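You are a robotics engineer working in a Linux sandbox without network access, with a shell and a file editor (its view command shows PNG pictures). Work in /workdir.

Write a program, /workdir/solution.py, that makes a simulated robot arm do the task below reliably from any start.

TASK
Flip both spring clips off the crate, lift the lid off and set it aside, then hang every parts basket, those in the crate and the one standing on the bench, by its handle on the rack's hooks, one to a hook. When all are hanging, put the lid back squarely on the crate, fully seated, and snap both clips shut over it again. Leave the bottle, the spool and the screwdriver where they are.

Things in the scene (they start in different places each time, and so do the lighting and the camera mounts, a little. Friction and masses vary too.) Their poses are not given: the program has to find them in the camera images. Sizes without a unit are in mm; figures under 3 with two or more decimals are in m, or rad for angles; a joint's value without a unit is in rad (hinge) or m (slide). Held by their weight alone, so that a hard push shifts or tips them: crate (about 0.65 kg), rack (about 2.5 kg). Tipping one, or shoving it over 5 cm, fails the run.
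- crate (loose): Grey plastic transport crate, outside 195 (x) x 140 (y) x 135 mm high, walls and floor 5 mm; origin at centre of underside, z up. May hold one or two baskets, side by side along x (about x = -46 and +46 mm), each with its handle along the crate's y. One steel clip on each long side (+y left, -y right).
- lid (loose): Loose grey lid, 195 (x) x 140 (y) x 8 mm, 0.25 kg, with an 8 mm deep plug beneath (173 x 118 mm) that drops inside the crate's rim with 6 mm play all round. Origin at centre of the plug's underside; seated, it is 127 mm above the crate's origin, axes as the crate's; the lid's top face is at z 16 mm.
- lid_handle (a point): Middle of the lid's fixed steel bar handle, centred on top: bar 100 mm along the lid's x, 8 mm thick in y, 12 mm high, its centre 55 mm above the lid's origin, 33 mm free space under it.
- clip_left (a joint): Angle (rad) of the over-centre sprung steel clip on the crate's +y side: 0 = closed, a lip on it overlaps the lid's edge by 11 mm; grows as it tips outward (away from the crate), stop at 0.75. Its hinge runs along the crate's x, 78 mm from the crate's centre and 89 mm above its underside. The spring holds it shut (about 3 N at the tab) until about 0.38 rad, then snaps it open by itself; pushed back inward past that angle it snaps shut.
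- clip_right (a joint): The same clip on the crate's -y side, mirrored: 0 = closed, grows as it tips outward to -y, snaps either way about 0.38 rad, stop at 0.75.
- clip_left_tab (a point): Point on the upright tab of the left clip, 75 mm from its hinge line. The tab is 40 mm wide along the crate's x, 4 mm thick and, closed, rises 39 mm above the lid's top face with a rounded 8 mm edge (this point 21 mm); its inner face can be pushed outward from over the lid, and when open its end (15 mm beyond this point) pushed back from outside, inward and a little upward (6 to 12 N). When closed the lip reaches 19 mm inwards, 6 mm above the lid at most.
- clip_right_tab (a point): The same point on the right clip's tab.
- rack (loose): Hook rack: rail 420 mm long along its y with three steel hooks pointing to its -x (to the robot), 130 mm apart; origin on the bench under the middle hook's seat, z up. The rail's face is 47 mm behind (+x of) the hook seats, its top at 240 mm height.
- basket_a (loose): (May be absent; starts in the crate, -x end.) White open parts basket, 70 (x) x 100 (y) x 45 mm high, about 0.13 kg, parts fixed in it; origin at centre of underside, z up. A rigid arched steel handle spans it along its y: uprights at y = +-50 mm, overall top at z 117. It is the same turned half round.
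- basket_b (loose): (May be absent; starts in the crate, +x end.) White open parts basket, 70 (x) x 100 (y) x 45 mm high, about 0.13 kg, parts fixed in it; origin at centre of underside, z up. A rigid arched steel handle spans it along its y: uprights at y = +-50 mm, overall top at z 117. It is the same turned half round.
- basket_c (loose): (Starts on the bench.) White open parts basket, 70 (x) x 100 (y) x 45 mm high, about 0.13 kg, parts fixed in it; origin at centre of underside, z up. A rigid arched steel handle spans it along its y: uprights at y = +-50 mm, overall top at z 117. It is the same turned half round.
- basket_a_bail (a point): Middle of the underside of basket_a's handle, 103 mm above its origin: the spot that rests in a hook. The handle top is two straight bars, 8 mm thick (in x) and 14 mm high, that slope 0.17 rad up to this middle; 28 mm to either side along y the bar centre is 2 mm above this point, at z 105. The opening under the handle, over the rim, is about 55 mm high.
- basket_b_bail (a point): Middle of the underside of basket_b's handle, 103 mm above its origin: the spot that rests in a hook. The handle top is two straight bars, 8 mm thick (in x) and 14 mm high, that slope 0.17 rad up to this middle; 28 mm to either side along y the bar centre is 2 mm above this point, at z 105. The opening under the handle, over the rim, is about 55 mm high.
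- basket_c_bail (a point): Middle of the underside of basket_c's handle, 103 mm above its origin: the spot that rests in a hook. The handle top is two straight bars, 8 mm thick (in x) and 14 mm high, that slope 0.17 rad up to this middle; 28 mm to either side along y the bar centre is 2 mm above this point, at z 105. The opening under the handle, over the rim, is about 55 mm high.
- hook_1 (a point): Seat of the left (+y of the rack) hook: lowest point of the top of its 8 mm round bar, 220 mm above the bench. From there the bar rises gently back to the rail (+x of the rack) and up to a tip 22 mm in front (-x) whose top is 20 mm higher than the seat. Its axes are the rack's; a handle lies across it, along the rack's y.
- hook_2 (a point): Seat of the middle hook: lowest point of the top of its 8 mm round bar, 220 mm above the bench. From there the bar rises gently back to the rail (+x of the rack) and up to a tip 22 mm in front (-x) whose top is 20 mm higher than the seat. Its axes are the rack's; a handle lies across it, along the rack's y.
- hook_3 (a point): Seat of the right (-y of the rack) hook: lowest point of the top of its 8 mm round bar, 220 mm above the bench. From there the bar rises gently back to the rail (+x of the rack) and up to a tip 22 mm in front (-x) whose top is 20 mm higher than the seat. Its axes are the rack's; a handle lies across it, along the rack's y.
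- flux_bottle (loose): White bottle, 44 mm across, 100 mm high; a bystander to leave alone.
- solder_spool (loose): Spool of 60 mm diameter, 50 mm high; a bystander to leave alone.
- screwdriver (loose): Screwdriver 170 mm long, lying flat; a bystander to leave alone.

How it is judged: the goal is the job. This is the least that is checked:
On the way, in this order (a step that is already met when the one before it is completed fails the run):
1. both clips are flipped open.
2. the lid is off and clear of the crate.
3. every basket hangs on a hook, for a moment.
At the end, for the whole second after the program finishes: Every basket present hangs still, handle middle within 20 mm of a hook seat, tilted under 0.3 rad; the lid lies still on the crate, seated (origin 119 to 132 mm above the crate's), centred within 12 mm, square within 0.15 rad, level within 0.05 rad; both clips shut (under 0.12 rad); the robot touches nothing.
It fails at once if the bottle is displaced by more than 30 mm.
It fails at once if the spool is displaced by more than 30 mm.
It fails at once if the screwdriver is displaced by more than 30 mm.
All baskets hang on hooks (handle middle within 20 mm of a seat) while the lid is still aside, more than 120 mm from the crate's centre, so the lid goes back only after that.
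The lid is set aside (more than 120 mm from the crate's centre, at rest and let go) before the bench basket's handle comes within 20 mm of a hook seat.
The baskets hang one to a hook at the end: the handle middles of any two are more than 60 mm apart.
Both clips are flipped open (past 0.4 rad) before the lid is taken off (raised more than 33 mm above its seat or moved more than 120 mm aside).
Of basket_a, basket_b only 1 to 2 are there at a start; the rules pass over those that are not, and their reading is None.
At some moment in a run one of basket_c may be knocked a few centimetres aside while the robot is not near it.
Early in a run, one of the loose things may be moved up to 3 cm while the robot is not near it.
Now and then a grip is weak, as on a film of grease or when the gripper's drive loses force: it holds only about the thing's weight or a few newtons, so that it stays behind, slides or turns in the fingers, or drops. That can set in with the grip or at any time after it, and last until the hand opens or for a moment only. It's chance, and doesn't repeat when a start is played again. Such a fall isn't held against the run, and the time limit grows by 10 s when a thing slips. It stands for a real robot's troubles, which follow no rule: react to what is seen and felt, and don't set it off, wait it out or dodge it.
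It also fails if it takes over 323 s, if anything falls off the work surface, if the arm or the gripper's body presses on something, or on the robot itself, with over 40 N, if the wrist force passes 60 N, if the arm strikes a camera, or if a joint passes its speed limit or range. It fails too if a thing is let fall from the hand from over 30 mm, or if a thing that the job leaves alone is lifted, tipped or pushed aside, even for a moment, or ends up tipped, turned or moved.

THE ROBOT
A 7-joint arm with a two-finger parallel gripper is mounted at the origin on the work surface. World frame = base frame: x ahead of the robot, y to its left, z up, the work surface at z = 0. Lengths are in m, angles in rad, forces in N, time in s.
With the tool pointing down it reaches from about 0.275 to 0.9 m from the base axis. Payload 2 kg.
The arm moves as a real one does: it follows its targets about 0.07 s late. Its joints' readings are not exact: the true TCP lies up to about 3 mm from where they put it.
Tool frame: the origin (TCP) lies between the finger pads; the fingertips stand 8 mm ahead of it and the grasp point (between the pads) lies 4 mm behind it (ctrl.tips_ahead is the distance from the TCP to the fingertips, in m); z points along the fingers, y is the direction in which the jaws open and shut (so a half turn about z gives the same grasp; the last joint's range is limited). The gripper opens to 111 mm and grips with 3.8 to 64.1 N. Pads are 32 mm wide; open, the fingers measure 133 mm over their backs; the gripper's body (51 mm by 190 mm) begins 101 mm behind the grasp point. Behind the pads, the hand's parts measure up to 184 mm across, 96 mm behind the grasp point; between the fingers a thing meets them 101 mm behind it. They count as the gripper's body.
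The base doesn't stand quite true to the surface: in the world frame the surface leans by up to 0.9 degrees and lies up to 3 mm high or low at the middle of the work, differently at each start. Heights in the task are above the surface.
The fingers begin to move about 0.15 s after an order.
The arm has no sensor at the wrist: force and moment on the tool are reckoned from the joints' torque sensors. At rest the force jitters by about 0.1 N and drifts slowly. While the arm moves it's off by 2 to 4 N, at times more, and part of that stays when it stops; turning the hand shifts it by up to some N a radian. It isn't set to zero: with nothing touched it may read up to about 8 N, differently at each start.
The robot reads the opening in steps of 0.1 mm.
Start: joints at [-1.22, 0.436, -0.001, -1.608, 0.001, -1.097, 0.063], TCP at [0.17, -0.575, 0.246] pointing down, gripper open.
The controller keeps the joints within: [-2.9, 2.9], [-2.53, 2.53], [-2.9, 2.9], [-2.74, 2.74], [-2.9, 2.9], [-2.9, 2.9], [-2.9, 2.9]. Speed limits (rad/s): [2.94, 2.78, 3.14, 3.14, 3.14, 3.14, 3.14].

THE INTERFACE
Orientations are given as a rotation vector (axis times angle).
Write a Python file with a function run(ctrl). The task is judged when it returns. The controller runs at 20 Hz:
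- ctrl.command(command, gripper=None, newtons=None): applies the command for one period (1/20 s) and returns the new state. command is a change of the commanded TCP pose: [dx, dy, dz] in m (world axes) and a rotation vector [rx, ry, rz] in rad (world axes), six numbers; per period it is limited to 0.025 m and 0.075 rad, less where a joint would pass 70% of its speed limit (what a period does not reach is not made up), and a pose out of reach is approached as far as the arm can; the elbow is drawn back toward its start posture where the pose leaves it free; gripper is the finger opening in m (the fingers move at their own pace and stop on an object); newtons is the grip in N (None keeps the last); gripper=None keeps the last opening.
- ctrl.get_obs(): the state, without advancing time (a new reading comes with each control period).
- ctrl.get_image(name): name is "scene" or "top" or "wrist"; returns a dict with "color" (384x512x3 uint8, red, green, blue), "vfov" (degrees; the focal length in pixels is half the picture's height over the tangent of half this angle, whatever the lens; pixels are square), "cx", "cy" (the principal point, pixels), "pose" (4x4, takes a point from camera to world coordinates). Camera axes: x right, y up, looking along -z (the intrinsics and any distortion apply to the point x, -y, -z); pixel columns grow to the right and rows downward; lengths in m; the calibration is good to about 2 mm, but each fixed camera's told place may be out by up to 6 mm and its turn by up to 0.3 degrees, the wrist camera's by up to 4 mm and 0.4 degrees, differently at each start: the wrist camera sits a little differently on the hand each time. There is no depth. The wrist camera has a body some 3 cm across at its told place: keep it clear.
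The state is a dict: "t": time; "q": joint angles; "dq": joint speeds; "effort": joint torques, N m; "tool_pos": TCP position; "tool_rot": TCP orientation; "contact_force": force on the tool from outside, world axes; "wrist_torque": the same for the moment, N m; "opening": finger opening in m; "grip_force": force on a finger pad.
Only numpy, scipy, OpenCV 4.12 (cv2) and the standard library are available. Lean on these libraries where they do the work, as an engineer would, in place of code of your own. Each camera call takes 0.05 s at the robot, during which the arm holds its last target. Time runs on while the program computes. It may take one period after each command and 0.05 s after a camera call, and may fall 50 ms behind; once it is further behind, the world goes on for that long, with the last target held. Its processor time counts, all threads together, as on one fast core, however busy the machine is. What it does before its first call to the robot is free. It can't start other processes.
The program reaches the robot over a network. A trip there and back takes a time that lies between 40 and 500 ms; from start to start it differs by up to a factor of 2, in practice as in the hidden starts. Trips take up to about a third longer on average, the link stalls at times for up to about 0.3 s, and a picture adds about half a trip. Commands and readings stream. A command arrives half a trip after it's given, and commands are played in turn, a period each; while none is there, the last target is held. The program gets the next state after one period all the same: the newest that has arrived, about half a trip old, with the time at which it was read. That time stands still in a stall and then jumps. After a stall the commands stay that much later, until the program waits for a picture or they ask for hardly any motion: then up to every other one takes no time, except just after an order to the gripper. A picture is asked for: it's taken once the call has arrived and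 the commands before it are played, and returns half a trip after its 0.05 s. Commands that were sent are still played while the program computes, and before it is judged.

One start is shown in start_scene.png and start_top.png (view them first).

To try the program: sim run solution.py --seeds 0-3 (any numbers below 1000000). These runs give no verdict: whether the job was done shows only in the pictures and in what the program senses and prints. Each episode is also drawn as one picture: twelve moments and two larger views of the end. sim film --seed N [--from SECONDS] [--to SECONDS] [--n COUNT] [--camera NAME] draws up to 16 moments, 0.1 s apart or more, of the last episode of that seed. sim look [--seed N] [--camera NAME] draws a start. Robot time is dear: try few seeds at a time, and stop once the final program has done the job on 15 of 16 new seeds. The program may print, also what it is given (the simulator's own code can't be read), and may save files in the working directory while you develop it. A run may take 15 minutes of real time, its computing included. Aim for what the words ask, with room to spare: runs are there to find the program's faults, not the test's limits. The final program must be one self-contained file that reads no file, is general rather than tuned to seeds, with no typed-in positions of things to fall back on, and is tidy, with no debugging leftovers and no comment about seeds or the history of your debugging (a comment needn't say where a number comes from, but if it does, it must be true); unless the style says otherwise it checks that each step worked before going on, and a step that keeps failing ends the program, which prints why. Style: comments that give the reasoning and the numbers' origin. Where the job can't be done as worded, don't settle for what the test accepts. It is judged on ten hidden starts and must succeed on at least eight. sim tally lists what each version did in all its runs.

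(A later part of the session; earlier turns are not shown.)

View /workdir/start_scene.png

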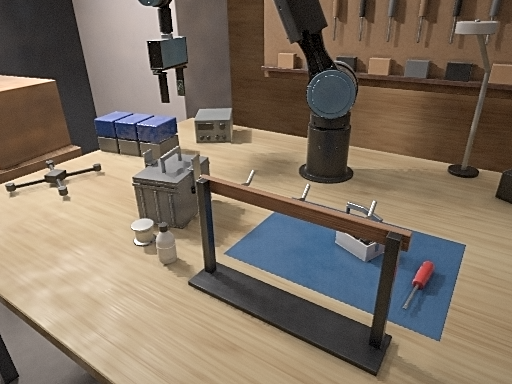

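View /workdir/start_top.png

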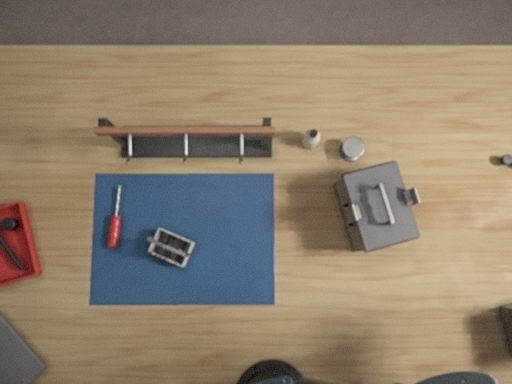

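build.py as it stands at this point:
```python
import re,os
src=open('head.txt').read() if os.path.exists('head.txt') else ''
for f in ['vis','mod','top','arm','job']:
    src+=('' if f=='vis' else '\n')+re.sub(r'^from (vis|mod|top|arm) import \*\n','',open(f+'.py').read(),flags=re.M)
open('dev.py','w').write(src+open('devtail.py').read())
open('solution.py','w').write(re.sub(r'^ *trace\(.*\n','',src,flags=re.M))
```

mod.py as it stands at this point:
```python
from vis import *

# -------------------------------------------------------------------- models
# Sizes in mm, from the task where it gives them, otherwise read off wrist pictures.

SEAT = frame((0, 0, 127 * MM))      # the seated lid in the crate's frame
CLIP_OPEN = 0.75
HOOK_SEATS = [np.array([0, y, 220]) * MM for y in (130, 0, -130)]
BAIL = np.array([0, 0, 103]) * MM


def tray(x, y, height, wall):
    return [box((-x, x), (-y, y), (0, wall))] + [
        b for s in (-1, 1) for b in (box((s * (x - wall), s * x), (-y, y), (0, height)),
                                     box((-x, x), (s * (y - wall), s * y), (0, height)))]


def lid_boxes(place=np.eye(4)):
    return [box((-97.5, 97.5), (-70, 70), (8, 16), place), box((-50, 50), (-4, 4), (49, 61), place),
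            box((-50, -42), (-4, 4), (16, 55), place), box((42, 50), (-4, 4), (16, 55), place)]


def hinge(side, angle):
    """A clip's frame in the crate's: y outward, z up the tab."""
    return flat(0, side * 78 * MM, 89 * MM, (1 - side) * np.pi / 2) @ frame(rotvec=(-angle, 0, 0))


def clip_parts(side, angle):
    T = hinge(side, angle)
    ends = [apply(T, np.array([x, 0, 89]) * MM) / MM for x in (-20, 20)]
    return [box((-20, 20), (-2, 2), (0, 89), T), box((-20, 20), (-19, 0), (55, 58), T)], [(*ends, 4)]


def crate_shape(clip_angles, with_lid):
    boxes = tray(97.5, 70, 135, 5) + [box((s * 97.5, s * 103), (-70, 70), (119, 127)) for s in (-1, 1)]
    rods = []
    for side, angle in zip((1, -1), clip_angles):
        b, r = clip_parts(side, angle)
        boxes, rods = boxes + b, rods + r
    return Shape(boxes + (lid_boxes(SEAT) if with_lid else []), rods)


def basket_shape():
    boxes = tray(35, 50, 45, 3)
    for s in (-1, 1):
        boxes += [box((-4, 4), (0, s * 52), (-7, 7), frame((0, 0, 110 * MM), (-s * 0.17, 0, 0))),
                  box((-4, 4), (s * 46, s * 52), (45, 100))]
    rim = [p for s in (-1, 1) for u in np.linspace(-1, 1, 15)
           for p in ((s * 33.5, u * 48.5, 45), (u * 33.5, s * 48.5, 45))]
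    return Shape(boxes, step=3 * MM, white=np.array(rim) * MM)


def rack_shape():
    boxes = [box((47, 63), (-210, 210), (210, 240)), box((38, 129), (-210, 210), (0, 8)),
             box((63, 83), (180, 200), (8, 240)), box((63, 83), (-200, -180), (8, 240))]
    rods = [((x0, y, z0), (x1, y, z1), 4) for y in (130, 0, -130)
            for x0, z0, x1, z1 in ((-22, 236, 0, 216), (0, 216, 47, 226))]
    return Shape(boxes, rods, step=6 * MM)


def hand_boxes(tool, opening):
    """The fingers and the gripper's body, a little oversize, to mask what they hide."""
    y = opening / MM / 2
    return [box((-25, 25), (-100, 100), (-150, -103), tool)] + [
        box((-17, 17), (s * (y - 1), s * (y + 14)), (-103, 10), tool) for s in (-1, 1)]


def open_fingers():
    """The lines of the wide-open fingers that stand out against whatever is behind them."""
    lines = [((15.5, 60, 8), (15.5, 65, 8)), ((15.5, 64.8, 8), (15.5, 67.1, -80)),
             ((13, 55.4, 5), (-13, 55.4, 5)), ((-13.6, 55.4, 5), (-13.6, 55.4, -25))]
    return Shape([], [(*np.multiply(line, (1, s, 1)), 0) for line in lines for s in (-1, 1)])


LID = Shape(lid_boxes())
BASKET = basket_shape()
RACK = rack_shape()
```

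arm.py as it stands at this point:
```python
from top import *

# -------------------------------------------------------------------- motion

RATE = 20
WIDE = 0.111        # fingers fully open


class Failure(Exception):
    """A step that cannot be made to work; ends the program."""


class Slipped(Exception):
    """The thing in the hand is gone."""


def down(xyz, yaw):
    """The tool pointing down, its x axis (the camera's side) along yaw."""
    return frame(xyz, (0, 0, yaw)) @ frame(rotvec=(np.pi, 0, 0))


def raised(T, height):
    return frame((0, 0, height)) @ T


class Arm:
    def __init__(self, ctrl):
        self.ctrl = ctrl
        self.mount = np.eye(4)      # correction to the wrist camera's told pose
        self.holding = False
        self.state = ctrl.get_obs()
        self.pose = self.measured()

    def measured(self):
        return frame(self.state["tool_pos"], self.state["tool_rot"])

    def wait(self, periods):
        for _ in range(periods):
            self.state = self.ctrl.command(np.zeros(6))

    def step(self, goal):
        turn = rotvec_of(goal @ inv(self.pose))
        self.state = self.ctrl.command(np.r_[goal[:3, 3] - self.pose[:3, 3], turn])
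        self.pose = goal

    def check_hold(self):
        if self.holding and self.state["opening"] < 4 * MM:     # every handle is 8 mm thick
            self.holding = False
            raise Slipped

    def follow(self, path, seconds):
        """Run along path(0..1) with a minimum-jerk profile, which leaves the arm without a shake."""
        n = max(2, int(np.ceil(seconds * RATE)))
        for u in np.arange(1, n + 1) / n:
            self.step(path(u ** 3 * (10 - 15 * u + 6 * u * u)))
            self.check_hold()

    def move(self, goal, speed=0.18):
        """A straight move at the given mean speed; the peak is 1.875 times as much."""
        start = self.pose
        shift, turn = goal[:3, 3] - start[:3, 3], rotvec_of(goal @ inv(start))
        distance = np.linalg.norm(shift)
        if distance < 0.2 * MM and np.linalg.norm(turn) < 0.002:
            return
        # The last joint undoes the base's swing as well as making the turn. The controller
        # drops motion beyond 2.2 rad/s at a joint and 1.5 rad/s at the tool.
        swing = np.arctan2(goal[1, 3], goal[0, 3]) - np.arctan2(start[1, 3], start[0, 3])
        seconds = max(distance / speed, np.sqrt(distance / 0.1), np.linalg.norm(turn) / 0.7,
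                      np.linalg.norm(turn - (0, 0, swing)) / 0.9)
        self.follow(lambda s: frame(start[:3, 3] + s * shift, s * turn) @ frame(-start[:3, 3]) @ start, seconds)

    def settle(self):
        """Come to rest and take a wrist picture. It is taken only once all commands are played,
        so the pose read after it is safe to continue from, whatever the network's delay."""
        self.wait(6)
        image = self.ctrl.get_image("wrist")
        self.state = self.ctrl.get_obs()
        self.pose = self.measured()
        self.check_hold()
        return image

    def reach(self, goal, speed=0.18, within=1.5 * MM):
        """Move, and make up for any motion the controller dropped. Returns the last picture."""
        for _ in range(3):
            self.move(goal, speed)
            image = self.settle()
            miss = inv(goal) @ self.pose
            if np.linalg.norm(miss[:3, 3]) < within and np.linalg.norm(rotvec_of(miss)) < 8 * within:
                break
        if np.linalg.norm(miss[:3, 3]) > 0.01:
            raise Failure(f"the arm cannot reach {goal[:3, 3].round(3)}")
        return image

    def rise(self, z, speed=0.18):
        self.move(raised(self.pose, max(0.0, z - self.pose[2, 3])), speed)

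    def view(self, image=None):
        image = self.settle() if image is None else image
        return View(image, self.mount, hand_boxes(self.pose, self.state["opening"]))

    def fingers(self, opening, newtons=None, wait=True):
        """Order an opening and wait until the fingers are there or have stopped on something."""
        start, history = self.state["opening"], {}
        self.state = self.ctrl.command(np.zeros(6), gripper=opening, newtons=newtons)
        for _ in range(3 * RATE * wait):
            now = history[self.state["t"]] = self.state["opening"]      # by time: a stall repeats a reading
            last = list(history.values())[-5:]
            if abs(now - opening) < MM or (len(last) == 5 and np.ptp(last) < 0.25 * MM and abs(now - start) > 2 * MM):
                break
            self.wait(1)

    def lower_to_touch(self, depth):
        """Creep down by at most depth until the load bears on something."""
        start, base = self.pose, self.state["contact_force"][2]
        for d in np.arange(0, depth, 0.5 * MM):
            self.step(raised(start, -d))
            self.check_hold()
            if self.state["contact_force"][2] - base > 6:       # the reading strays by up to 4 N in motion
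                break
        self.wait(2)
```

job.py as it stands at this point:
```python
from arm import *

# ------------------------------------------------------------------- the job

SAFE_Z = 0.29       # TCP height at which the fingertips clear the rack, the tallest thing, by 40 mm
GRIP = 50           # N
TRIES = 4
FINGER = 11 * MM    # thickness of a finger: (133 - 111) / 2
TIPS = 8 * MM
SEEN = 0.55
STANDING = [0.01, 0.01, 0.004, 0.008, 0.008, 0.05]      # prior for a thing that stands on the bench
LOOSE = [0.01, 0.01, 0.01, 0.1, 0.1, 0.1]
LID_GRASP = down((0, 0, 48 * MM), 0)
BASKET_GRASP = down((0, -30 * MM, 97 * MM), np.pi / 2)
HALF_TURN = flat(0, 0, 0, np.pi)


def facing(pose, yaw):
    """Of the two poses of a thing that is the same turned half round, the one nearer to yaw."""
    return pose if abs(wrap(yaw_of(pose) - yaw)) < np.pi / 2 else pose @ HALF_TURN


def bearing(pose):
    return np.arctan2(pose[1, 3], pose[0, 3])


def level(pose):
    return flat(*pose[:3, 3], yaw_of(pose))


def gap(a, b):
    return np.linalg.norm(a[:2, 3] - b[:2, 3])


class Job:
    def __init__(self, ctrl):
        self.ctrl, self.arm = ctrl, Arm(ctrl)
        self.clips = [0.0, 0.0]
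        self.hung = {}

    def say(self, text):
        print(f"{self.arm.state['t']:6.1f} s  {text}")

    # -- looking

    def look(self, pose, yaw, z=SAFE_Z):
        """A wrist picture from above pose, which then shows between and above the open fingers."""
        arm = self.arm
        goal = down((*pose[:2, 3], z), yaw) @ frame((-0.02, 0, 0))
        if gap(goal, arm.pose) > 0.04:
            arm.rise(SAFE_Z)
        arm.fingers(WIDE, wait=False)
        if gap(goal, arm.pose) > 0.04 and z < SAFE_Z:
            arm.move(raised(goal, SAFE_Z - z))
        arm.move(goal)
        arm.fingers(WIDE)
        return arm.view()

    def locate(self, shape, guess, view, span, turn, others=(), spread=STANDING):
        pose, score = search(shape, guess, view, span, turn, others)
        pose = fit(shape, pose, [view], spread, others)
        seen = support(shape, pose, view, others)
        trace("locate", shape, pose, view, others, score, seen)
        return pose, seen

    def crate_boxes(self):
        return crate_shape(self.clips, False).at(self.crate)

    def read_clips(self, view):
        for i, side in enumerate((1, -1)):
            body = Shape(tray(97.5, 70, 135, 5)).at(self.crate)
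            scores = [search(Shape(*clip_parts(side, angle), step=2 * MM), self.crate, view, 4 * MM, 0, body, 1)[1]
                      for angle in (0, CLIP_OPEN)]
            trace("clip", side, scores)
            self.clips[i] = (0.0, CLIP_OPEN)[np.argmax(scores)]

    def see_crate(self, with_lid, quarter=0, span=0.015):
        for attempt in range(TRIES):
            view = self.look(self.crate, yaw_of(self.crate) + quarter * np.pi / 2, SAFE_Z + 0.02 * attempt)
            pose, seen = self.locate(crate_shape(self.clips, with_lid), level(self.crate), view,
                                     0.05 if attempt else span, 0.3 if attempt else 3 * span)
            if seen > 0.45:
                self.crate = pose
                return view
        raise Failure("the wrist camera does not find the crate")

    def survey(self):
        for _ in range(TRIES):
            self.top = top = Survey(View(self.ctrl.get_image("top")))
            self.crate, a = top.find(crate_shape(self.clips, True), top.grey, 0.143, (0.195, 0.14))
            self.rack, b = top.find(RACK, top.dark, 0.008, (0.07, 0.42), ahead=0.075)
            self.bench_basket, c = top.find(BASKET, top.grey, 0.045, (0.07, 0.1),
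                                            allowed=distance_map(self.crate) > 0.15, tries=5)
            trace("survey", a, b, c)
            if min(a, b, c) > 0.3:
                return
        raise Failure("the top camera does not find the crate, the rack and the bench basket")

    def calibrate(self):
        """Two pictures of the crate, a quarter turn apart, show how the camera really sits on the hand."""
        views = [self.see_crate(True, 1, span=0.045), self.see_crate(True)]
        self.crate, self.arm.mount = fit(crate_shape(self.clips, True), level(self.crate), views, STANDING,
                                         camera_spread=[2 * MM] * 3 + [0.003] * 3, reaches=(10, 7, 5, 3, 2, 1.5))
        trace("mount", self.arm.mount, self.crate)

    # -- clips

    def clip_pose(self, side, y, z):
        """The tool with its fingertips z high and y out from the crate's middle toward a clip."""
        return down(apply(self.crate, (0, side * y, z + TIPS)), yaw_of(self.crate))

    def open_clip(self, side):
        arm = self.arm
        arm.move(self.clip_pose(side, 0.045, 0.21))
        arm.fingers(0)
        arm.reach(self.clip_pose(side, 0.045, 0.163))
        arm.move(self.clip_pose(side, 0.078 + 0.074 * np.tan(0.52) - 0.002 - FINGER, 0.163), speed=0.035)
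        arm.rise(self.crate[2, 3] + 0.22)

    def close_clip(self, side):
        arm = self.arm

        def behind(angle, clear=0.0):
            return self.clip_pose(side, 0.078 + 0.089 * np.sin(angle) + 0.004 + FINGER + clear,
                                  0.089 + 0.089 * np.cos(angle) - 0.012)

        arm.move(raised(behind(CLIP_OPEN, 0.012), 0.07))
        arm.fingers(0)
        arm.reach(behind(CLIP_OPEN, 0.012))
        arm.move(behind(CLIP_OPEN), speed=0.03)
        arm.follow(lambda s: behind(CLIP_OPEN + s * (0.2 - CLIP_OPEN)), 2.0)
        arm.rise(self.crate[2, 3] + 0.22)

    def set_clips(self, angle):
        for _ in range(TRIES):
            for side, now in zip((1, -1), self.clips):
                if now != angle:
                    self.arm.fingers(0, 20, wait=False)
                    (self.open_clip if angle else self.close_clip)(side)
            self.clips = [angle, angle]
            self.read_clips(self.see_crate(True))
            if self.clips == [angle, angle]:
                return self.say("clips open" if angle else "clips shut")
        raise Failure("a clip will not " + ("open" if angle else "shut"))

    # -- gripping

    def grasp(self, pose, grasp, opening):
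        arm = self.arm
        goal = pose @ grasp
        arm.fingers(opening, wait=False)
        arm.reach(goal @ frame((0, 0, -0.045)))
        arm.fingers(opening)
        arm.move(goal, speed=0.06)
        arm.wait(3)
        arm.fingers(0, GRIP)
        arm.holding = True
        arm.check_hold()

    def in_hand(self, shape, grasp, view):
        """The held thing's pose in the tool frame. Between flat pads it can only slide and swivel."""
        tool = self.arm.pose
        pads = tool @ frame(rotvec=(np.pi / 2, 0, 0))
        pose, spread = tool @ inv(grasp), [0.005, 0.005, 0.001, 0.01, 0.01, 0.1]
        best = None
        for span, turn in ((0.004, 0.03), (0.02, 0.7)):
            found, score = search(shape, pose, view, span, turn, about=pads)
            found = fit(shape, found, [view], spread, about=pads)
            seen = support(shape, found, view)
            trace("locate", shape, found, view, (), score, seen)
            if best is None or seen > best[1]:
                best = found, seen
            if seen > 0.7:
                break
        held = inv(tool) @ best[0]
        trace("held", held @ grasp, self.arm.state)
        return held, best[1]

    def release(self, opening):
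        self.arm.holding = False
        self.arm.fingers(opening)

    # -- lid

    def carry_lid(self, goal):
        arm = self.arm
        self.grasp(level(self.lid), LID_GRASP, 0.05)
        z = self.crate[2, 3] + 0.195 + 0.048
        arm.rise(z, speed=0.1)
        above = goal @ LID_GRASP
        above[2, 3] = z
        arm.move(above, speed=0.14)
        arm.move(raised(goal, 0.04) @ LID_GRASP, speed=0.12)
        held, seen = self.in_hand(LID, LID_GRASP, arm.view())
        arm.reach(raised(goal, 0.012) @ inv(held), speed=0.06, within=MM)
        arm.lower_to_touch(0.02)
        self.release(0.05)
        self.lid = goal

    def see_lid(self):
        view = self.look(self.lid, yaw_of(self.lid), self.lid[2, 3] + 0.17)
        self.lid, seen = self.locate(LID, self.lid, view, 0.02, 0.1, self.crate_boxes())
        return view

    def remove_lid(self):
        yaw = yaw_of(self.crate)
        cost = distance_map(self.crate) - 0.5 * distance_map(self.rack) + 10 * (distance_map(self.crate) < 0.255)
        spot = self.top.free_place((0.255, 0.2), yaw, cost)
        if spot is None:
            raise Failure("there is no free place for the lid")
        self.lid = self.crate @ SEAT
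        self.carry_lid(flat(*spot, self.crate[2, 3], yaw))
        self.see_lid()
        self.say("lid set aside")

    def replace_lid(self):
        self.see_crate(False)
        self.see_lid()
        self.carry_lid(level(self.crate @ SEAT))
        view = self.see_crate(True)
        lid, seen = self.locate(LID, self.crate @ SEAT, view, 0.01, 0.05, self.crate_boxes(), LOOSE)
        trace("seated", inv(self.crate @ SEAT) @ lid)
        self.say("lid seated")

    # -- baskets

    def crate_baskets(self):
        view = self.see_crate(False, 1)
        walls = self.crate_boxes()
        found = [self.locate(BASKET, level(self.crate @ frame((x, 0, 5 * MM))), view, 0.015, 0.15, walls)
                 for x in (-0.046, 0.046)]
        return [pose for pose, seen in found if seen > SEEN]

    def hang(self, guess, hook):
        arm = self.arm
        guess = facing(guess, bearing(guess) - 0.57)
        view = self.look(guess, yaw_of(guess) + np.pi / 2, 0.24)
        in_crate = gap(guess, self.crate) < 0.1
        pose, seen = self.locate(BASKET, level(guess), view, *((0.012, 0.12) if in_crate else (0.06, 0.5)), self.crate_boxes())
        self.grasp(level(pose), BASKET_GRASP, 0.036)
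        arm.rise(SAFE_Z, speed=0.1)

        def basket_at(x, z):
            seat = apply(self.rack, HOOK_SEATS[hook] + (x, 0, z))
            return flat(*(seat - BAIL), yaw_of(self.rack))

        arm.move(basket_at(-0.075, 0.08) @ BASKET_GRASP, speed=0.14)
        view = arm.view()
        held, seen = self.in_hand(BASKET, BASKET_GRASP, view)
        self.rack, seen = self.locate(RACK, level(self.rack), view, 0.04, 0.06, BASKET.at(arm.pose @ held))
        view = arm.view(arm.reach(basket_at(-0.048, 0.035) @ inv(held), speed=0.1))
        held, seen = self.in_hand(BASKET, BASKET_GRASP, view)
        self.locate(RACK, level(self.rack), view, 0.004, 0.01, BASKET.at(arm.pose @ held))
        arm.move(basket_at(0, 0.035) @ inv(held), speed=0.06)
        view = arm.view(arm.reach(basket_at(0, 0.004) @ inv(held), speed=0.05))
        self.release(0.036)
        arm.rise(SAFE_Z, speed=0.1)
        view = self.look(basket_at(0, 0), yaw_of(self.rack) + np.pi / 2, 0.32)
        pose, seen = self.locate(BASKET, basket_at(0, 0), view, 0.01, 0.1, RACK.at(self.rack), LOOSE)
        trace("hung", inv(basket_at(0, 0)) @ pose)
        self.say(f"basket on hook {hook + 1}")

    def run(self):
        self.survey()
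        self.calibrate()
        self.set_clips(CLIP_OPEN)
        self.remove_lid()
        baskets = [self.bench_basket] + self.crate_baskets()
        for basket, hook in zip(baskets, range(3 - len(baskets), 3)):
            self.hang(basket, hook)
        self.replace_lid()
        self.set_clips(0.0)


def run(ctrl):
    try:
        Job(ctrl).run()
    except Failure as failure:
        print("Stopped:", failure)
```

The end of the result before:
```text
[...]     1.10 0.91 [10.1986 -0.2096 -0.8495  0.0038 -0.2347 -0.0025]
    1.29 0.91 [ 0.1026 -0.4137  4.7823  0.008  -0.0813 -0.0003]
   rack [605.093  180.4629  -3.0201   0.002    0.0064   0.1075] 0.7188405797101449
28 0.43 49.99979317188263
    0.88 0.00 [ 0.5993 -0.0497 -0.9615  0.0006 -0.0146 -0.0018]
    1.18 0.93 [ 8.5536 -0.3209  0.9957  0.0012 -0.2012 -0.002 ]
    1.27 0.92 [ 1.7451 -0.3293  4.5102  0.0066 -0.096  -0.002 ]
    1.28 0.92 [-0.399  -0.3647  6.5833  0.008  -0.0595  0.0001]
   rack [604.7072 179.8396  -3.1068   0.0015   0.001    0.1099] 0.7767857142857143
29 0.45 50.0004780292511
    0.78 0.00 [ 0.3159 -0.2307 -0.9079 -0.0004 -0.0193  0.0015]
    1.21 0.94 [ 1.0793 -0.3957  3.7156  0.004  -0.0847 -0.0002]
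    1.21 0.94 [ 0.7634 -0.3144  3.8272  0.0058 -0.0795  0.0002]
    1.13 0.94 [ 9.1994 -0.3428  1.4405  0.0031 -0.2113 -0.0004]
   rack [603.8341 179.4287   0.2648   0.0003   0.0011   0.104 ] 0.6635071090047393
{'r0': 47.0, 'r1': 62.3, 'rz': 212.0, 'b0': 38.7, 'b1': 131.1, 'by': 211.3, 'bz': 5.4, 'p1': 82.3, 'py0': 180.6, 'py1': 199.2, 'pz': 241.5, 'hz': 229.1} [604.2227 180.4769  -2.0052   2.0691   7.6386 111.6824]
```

```bash
cd /workdir; python3 - <<'E'
s=open('mod.py').read()
s=s.replace("box((38, 129), (-210, 210), (0, 8))","box((38, 131), (-211, 211), (0, 5))").replace("(8, 240)","(5, 240)").replace("47, 226","47, 228")
open('mod.py','w').write(s)
s=open('arm.py').read()
s=s.replace("self.mount, hand_boxes(","self.mount, self.pose, hand_boxes(")
a=s.index("    def lower_to_touch")
s=s[:a]+'''    def lower_to_touch(self, depth):
        """Creep down by at most depth until the load bears on something.

        The arm is stiff (over 10 N per mm) and the force is known late, so the grip is eased
        first: the handle then slides in the pads before the force can grow.
        """
        start, forces = self.pose, []
        self.fingers(0, SOFT_GRIP, wait=False)
        for d in np.arange(0, depth, 0.4 * MM):
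            self.step(raised(start, -d))
            forces.append(self.state["contact_force"][2])
            if forces[-1] - np.median(forces) > 4:      # the reading strays by about 1 N at this pace
                break
        self.wait(2)
'''
s=s.replace("WIDE = 0.111 ","GRIP, SOFT_GRIP = 50, 10        # N\nWIDE = 0.111 ")
open('arm.py','w').write(s)

s=open('job.py').read()
s=s.replace("GRIP = 50           # N\n","")
s=s.replace("48 * MM), 0)","36 * MM), 0)").replace("97 * MM), np.pi","82 * MM), np.pi")
s=s.replace("camera_spread=[2 * MM] * 3 + [0.003] * 3, reaches=(10, 7, 5, 3, 2, 1.5))","reaches=(14, 10, 7, 5, 3, 2, 1.5), fingers=open_fingers())")
s=s.replace("        seen = support(shape, pose, view, others)\n","        seen = support(shape, pose, view, others)\n        trace('white', shape.whiteness(pose, view, others))\n")
a=s.index("    # -- gripping");b=s.index("    def run(self)")
s=s[:a]+'''    # -- gripping

    def pick(self, shape, pose, grasp, opening):
        """Grip a handle and lift it a little. If it does not come along squarely, put it back."""
        arm = self.arm
        goal = pose @ grasp
        arm.fingers(opening, wait=False)
        arm.reach(goal @ frame((0, 0, -0.06)))
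        arm.fingers(opening)
        arm.move(goal, speed=0.07)
        arm.wait(3)
        arm.fingers(0, GRIP)
        arm.holding = True
        arm.move(raised(goal, 0.015), speed=0.03)
        slip = self.in_hand(shape, grasp) @ grasp
        if (np.linalg.norm(slip[:3, 3]) > 0.009 or tilt_of(slip) > 0.12
                or arm.state["grip_force"] < 0.5 * GRIP):
            arm.lower_to_touch(0.015)
            raise Slipped

    def in_hand(self, shape, grasp, view=None):
        """The held thing's pose in the tool frame. Between flat pads it can only slide and swivel."""
        view = view or self.arm.view()
        nominal = view.tool @ inv(grasp)
        pads = view.tool @ frame((0, 0, -0.021), (np.pi / 2, 0, 0))     # where the bar lies in the pads
        slides = itertools.product(np.arange(-15, 15.1, 1.25) * MM, np.arange(-3, 34, 3) * MM)
        starts = [nominal] + [T for T, _ in scan(shape, nominal, view, pads, slides, np.arange(-0.6, 0.61, 0.03))[:4]]
        poses = [fit(shape, T, [view], [0.004, 0.004, 0.001, 0.01, 0.01, 0.05], about=pads, reaches=(3, 2, 1.5))
                 for T in starts]

        def merit(T):       # between poses that fit alike, the one with the least slide
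            slide = np.linalg.norm((inv(pads) @ T @ inv(nominal) @ pads)[:3, 3])
            return support(shape, T, view) + shape.whiteness(T, view)[0] - 5 * slide

        best = max(poses, key=merit)
        trace("locate", shape, best, view, (), merit(best), support(shape, best, view))
        trace("held", inv(view.tool) @ best @ grasp, self.arm.state)
        return inv(view.tool) @ best

    def release(self, opening):
        self.arm.holding = False
        self.arm.fingers(opening, GRIP)
        self.arm.move(self.arm.pose @ frame((0, 0, -0.06)), speed=0.1)

    # -- lid

    def carry_lid(self, goal):
        arm = self.arm
        self.pick(LID, level(self.lid), LID_GRASP, 0.05)
        z = self.crate[2, 3] + 0.185 + LID_GRASP[2, 3]
        arm.rise(z, speed=0.1)
        above = goal @ LID_GRASP
        above[2, 3] = z
        arm.move(above, speed=0.14)
        arm.move(raised(goal, 0.045) @ LID_GRASP, speed=0.12)
        held = self.in_hand(LID, LID_GRASP)
        arm.reach(raised(goal, 0.012) @ inv(held), speed=0.06, within=MM)
        arm.lower_to_touch(0.02)
        self.release(0.05)
        self.lid = goal

    def see_lid(self):
        view = self.look(self.lid, yaw_of(self.lid), self.lid[2, 3] + 0.17)
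        self.lid, seen = self.locate(LID, level(self.lid), view, 0.04, 0.1, self.crate_boxes(), LOOSE)
        if seen < 0.6:
            self.lid, seen = self.locate(LID, level(self.lid), view, 0.1, 1.0, self.crate_boxes(), LOOSE)
        if seen < 0.6:
            raise Failure("lid lost")

    def move_lid(self, goal, done):
        for _ in range(TRIES):
            try:
                self.carry_lid(goal())
            except Slipped:
                self.say("the lid slipped")
                x, y = self.arm.pose[:2, 3]
                self.release(0.05)
                self.lid = flat(x, y, self.crate[2, 3] + 0.127 * (gap(self.arm.pose, self.crate) < 0.1), yaw_of(self.lid))
            self.see_lid()
            if done():
                return
        raise Failure("the lid keeps slipping")

    def remove_lid(self):
        yaw = yaw_of(self.crate)
        cost = distance_map(self.crate) - 0.5 * distance_map(self.rack) + 10 * (distance_map(self.crate) < 0.255)
        spot = self.top.free_place((0.255, 0.2), yaw, cost)
        if spot is None:
            raise Failure("there is no free place for the lid")
        self.lid = self.crate @ SEAT
        self.move_lid(lambda: flat(*spot, self.crate[2, 3], yaw), lambda: gap(self.lid, self.crate) > 0.2)
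        self.say("lid set aside")

    def replace_lid(self):
        self.see_crate(False)
        self.see_lid()

        def seated():
            error = inv(self.crate @ SEAT) @ self.lid
            trace("seated", error)
            return np.abs(error[:3, 3]).max() < 4 * MM and np.linalg.norm(rotvec_of(error)) < 0.04

        self.move_lid(lambda: level(self.crate @ SEAT), seated)
        self.say("lid seated")

    # -- baskets

    def crate_baskets(self):
        view = self.see_crate(False, 1)
        walls = self.crate_boxes()
        found = [self.locate(BASKET, level(self.crate @ frame((x, 0, 5 * MM))), view, 0.015, 0.15, walls)
                 for x in (-0.046, 0.046)]
        return [pose for pose, seen in found if seen > SEEN]

    def on_hook(self, hook, x=0.0, z=0.0):
        """The pose of a basket whose bail is x behind and z above a hook's seat."""
        return flat(*(apply(self.rack, HOOK_SEATS[hook] + (x, 0, z)) - BAIL), yaw_of(self.rack))

    def see_rack(self):
        view = self.look(self.rack, yaw_of(self.rack) + np.pi / 2, 0.36)
        self.rack, seen = self.locate(RACK, level(self.rack), view, 0.05, 0.12)
        if seen < 0.5:
            raise Failure("the wrist camera does not find the rack")

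    def see_basket(self, guess):
        guess = facing(guess, bearing(guess) - 0.57)
        view = self.look(guess, yaw_of(guess) + np.pi / 2, 0.24)
        in_crate = gap(guess, self.crate) < 0.1
        pose, seen = self.locate(BASKET, level(guess), view, *((0.025, 0.2) if in_crate else (0.06, 0.5)), self.crate_boxes())
        if seen < SEEN:
            raise Failure("basket lost")
        return pose

    def hang(self, pose, hook):
        arm = self.arm
        self.pick(BASKET, level(pose), BASKET_GRASP, 0.036)
        front = self.on_hook(hook, -0.05, 0.035) @ BASKET_GRASP
        clear = 0.03 * (gap(pose, self.crate) < 0.25)
        arm.rise(front[2, 3] + clear, speed=0.12)
        arm.move(raised(front, clear), speed=0.15)
        arm.move(front)
        view = arm.view()
        held = self.in_hand(BASKET, BASKET_GRASP, view)
        bail = apply(held, BAIL)

        def bail_at(x, z):
            tool = self.on_hook(hook, x, z) @ BASKET_GRASP
            return frame(apply(self.on_hook(hook, x, z), BAIL) - apply(tool, bail)) @ tool

        arm.move(bail_at(-0.05, 0.035))
        arm.move(bail_at(0, 0.035), speed=0.07)
        arm.move(bail_at(0, 0.012), speed=0.05)
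        arm.wait(4)
        arm.lower_to_touch(0.012)
        self.release(0.036)
        view = self.look(self.on_hook(hook), yaw_of(self.rack) + np.pi / 2, 0.32)
        pose, seen = self.locate(BASKET, self.on_hook(hook), view, 0.012, 0.15, RACK.at(self.rack), LOOSE)
        trace("hung", inv(self.on_hook(hook)) @ pose)
        self.locate(RACK, level(self.rack), view, 0.006, 0.01, BASKET.at(pose))
        self.say(f"basket on hook {hook + 1}")

    def hang_baskets(self):
        baskets = [self.bench_basket] + self.crate_baskets()
        self.see_rack()
        for guess, hook in zip(baskets, range(3 - len(baskets), 3)):
            for _ in range(TRIES):
                pose = self.see_basket(guess)
                try:
                    self.hang(pose, hook)
                    break
                except Slipped:
                    self.say("the basket slipped")
                    guess = level(self.arm.pose @ inv(BASKET_GRASP))
                    guess[2, 3] = pose[2, 3]
                    self.release(0.036)

'''+s[b:]
a=s.index("        baskets = [self.bench_basket] + self.crate_baskets()\n        for basket, hook");b=s.index("        self.replace_lid()")
s=s[:a]+"        self.hang_baskets()\n"+s[b:]
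open('job.py','w').write(s)
E
cat > summ.py <<'E'
import sys,pickle,glob,os,numpy as np
fs=sorted(glob.glob('d/r*.pkl'),key=os.path.getmtime)[-int(sys.argv[1]):]
for fn in fs:
    G=pickle.load(open(fn,'rb'));print('==',fn)
    keys=sys.argv[2].split(',') if len(sys.argv)>2 else None
    print('\n'.join(t for t in G['txt'] if keys is None or any(k in t for k in keys)))
    S=[o for c,o in G['st']];low=[(round(o['t'],1),round(o['grip_force'])) for o in S if .006<o['opening']<.0095 and not(49<o['grip_force']<51 or 9<o['grip_force']<11)]
    print('odd grip',[l for i,l in enumerate(low) if i>3 and l[0]-low[i-4][0]<.35][::6])
E
python3 build.py; sim run dev.py --seeds 2-5; python3 summ.py 4 mount,held,hung,seated,SAY,rack,clip
```

```text
seed 2: ran (167.04 s, 11.38 s of it while the program computed)
  peaks (forces smoothed over 0.04 s; joint_speed as a share of its limit): {'wrist_N': 27.98, 'joint_speed': 0.39}
  printed:
      23.5 s  clips open
      30.5 s  the lid slipped
      49.9 s  lid set aside
      76.2 s  basket on hook 1
      86.7 s  the basket slipped
     106.1 s  basket on hook 2
     126.2 s  basket on hook 3
     149.9 s  lid seated
     165.4 s  clips shut
    log d/r2208137.pkl
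seed 3: ran (139.67 s, 10.18 s of it while the program computed)
  peaks (forces smoothed over 0.04 s; joint_speed as a share of its limit): {'wrist_N': 24.24, 'joint_speed': 0.4}
  printed:
      24.0 s  clips open
      40.1 s  lid set aside
      68.4 s  basket on hook 2
      78.5 s  the basket slipped
      98.4 s  basket on hook 3
     122.0 s  lid seated
     138.0 s  clips shut
    log d/r2207685.pkl
seed 4: ran (126.26 s, 9.18 s of it while the program computed)
  peaks (forces smoothed over 0.04 s; joint_speed as a share of its limit): {'wrist_N': 24.96, 'joint_speed': 0.39}
  printed:
      23.1 s  clips open
      38.7 s  lid set aside
      65.5 s  basket on hook 2
      86.1 s  basket on hook 3
     109.0 s  lid seated
     124.6 s  clips shut
    log d/r2207554.pkl
seed 5: ran (130.5 s, 9.21 s of it while the program computed)
  peaks (forces smoothed over 0.04 s; joint_speed as a share of its limit): {'wrist_N': 27.44, 'joint_speed': 0.4}
  printed:
      24.1 s  clips open
      40.8 s  lid set aside
      68.6 s  basket on hook 2
      88.9 s  basket on hook 3
     113.0 s  lid seated
     128.8 s  clips shut
    log d/r2207537.pkl
seed 2 drawn, picture: /workdir/pics/film_7_2.png
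seed 3 drawn, picture: /workdir/pics/film_7_3.png
seed 4 drawn, picture: /workdir/pics/film_7_4.png
seed 5 drawn, picture: /workdir/pics/film_7_5.png
4 run
== d/r2207537.pkl
  10.4 mount [ 2.164  1.488 -1.484 -0.013  0.007  0.016] [ 489.493 -222.26    -8.413    0.007    0.009   -0.097]
  23.7 clip 1 [0.28  0.597]
  23.7 clip -1 [0.293 0.718]
  23.7 SAY clips open
  28.6 held [ 3.065  0.601 -0.205  0.002 -0.018 -0.008] (7.0, 49.9)
  33.2 held [ 3.056  0.712  0.648  0.002 -0.019 -0.007] (7.0, 49.9)
  40.5 SAY lid set aside
  48.5 e9 i12 rack [596.053 177.165  -1.867  -0.      0.001  -0.063] score 0.67 seen 0.81 n 444
  58.3 held [-0.83   1.183  0.915 -0.006  0.05  -0.01 ] (7.0, 50.0)
  61.8 held [ 0.013  0.835  0.344 -0.005  0.02  -0.005] (7.0, 50.0)
  68.3 hung [ 2.393  0.626  2.145 -0.002  0.018 -0.084]
  68.3 e14 i17 rack [596.834 177.323  -1.129  -0.002   0.001  -0.064] score 0.54 seen 0.90 n 325
  68.3 SAY basket on hook 2
  77.1 held [ 0.718  0.844  1.378  0.001  0.003 -0.007] (7.0, 50.0)
  81.9 held [-4.265  0.611  2.115 -0.001  0.025 -0.005] (7.0, 50.0)
  88.6 hung [-2.136  1.148  1.511 -0.007  0.024  0.004]
  88.6 e19 i22 rack [594.481 177.577  -5.949  -0.001   0.004  -0.068] score 0.43 seen 0.78 n 293
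  88.6 SAY basket on hook 3
 100.6 held [ 2.086  0.586  0.403  0.    -0.008 -0.004] (7.0, 49.9)
 105.7 held [ 1.685  0.675  0.187  0.004 -0.018 -0.008] (7.0, 49.9)
 112.7 seated [-2.108  2.133  1.373  0.018 -0.015  0.004]
 112.7 SAY lid seated
 128.4 clip 1 [0.45  0.146]
 128.4 clip -1 [0.588 0.203]
 128.4 SAY clips shut
odd grip []
== d/r2207554.pkl
   9.9 mount [-0.036 -2.506  3.473  0.003 -0.002 -0.003] [ 499.694 -241.138    2.323    0.005    0.004   -0.217]
  22.8 clip 1 [0.353 0.649]
  22.8 clip -1 [0.284 0.697]
  22.8 SAY clips open
  27.4 held [ 0.109 -0.118 -0.736  0.002 -0.021 -0.   ] (7.0, 50.0)
  31.9 held [ 0.487 -0.037  0.107  0.     0.003 -0.003] (7.0, 50.0)
  38.5 SAY lid set aside
  46.6 e9 i12 rack [593.198 234.452  -0.844  -0.004   0.005  -0.058] score 0.61 seen 0.93 n 416
  55.8 held [ 0.074 -0.234 -0.275  0.001 -0.019 -0.002] (7.0, 50.0)
  59.2 held [-0.546 -0.21   1.234  0.001 -0.013 -0.001] (7.0, 50.0)
  65.3 hung [ 1.551  1.432  5.016  0.01   0.011 -0.083]
  65.3 e14 i17 rack [594.029 227.584  -3.082   0.002   0.004  -0.056] score 0.55 seen 0.87 n 232
  65.3 SAY basket on hook 2
  74.2 held [-0.937 -0.409  0.96   0.004 -0.002  0.   ] (7.0, 50.0)
  79.5 held [-1.596 -0.347  2.169  0.005 -0.014  0.   ] (7.0, 50.0)
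  85.9 hung [ 0.569  0.853  5.406  0.002  0.009 -0.034]
  85.9 e19 i22 rack [593.374 234.435  -2.563  -0.003   0.003  -0.06 ] score 0.54 seen 0.83 n 296
  85.9 SAY basket on hook 3
  97.4 held [-0.507 -0.079 -0.03  -0.     0.006 -0.003] (7.0, 50.0)
 102.2 held [-0.744 -0.188  0.298  0.003 -0.003 -0.002] (7.0, 50.0)
 108.5 seated [ 0.317  0.767 -0.668  0.015  0.018  0.003]
 108.5 SAY lid seated
 124.3 clip 1 [0.525 0.138]
 124.3 clip -1 [0.569 0.136]
 124.3 SAY clips shut
odd grip []
== d/r2207685.pkl
  10.3 mount [-0.225 -0.273 -1.284  0.001 -0.003 -0.   ] [ 446.954 -261.135   -5.978    0.01    -0.011    0.063]
  23.7 clip 1 [0.31  0.615]
  23.7 clip -1 [0.274 0.708]
  23.7 SAY clips open
  28.4 held [-0.722  0.092  0.037  0.006  0.014 -0.002] (7.0, 50.0)
  33.0 held [-0.407 -0.027  0.189  0.005  0.026 -0.001] (7.0, 50.0)
  39.8 SAY lid set aside
  48.3 e9 i12 rack [580.68  219.453   0.447  -0.004   0.011  -0.025] score 0.57 seen 0.85 n 428
  57.9 held [ 0.131  0.011  1.    -0.002  0.005 -0.001] (7.0, 50.0)
  61.6 held [ 0.539 -0.042  1.846 -0.002  0.002 -0.002] (7.0, 50.0)
  68.1 hung [ 5.786  0.12   1.632  0.001 -0.06   0.012]
  68.1 e14 i17 rack [581.435 218.97   -4.092  -0.002   0.001  -0.024] score 0.59 seen 0.83 n 318
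  68.1 SAY basket on hook 2
  77.3 held [-1.354  0.07   5.579 -0.007 -0.171 -0.   ] (7.9, 8.7)
  78.5 SAY the basket slipped
  86.0 held [-0.16  -0.056 -0.18  -0.    -0.001 -0.002] (7.0, 50.0)
  91.4 held [-0.707 -0.212  7.918  0.005 -0.008  0.   ] (7.3, 50.0)
  98.1 hung [ 5.744  0.028  1.953 -0.005 -0.059 -0.017]
  98.1 e21 i25 rack [579.498 220.229  -3.969   0.004  -0.014  -0.022] score 0.45 seen 0.81 n 279
  98.1 SAY basket on hook 3
 109.7 held [-1.744 -0.011 -0.04   0.006  0.013 -0.   ] (7.0, 50.0)
 114.7 held [-1.493 -0.337  1.026  0.005  0.019  0.   ] (7.0, 50.0)
 121.7 seated [ 1.24   0.867 -0.538  0.017  0.003  0.005]
 121.7 SAY lid seated
 137.7 clip 1 [0.471 0.12 ]
 137.7 clip -1 [0.566 0.152]
 137.7 SAY clips shut
odd grip [(76.8, 9), (77.1, 9)]
== d/r2208137.pkl
   9.9 mount [-0.193  2.398  1.836 -0.001  0.001  0.004] [ 458.326 -257.124   -5.227    0.014   -0.004   -0.212]
  23.1 clip 1 [0.324 0.641]
  23.1 clip -1 [0.257 0.678]
  23.1 SAY clips open
  28.0 held [ 0.051 -0.081  0.657  0.004 -0.005  0.001] (7.1, 13.9)
  30.5 SAY the lid slipped
  38.0 held [ 0.039 -0.279 -0.501  0.009 -0.006  0.001] (7.0, 50.0)
  42.7 held [ 0.369 -0.17  -0.085  0.008  0.008 -0.002] (7.0, 50.0)
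  49.7 SAY lid set aside
  57.8 e11 i15 rack [592.632 189.833  -4.385  -0.001  -0.008   0.067] score 0.62 seen 0.87 n 438
  67.1 held [-0.239 -0.097 -1.299 -0.002  0.015 -0.001] (7.0, 50.0)
  70.2 held [-1.353 -0.236  0.804  0.001  0.031 -0.001] (7.0, 50.0)
  75.9 hung [ 3.417  2.515  9.438  0.    -0.002 -0.108]
  75.9 e16 i20 rack [594.358 194.442  -7.678   0.009  -0.005   0.07 ] score 0.53 seen 0.84 n 316
  75.9 SAY basket on hook 1
  85.5 held [-1.558 -0.1    9.285 -0.003 -0.09  -0.   ] (7.9, 9.4)
  86.7 SAY the basket slipped
  94.0 held [-0.279 -0.174  0.254 -0.001  0.004 -0.001] (7.0, 50.0)
  99.9 held [-0.505 -0.336  1.993  0.002  0.007 -0.001] (7.0, 50.0)
 105.8 hung [ 1.779  2.187  7.045  0.002  0.004 -0.05 ]
 105.8 e23 i28 rack [593.283 190.061  -6.263  -0.     -0.005   0.066] score 0.55 seen 0.87 n 335
 105.8 SAY basket on hook 2
 114.6 held [-0.727 -0.348  0.702  0.001  0.007  0.001] (7.0, 50.0)
 119.6 held [-1.252 -0.398  2.852  0.004  0.014 -0.002] (7.0, 50.0)
 125.9 hung [ 0.152  2.196  6.52   0.008  0.004 -0.007]
 125.9 e28 i33 rack [591.6   191.161  -4.642   0.004  -0.003   0.066] score 0.47 seen 0.77 n 296
 125.9 SAY basket on hook 3
 137.9 held [-0.484 -0.152  0.251  0.007  0.011 -0.002] (7.0, 50.0)
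 142.8 held [-0.902 -0.273  0.714  0.008  0.006 -0.001] (7.0, 50.0)
 149.6 seated [ 0.504  1.048 -0.162  0.026 -0.001  0.001]
 149.6 SAY lid seated
 165.1 clip 1 [0.445 0.122]
 165.1 clip -1 [0.583 0.129]
 165.1 SAY clips shut
odd grip [(27.4, 14), (27.6, 14), (27.9, 14), (28.9, 11), (29.2, 11), (29.5, 11), (29.8, 11), (30.1, 11), (30.4, 11)]
```

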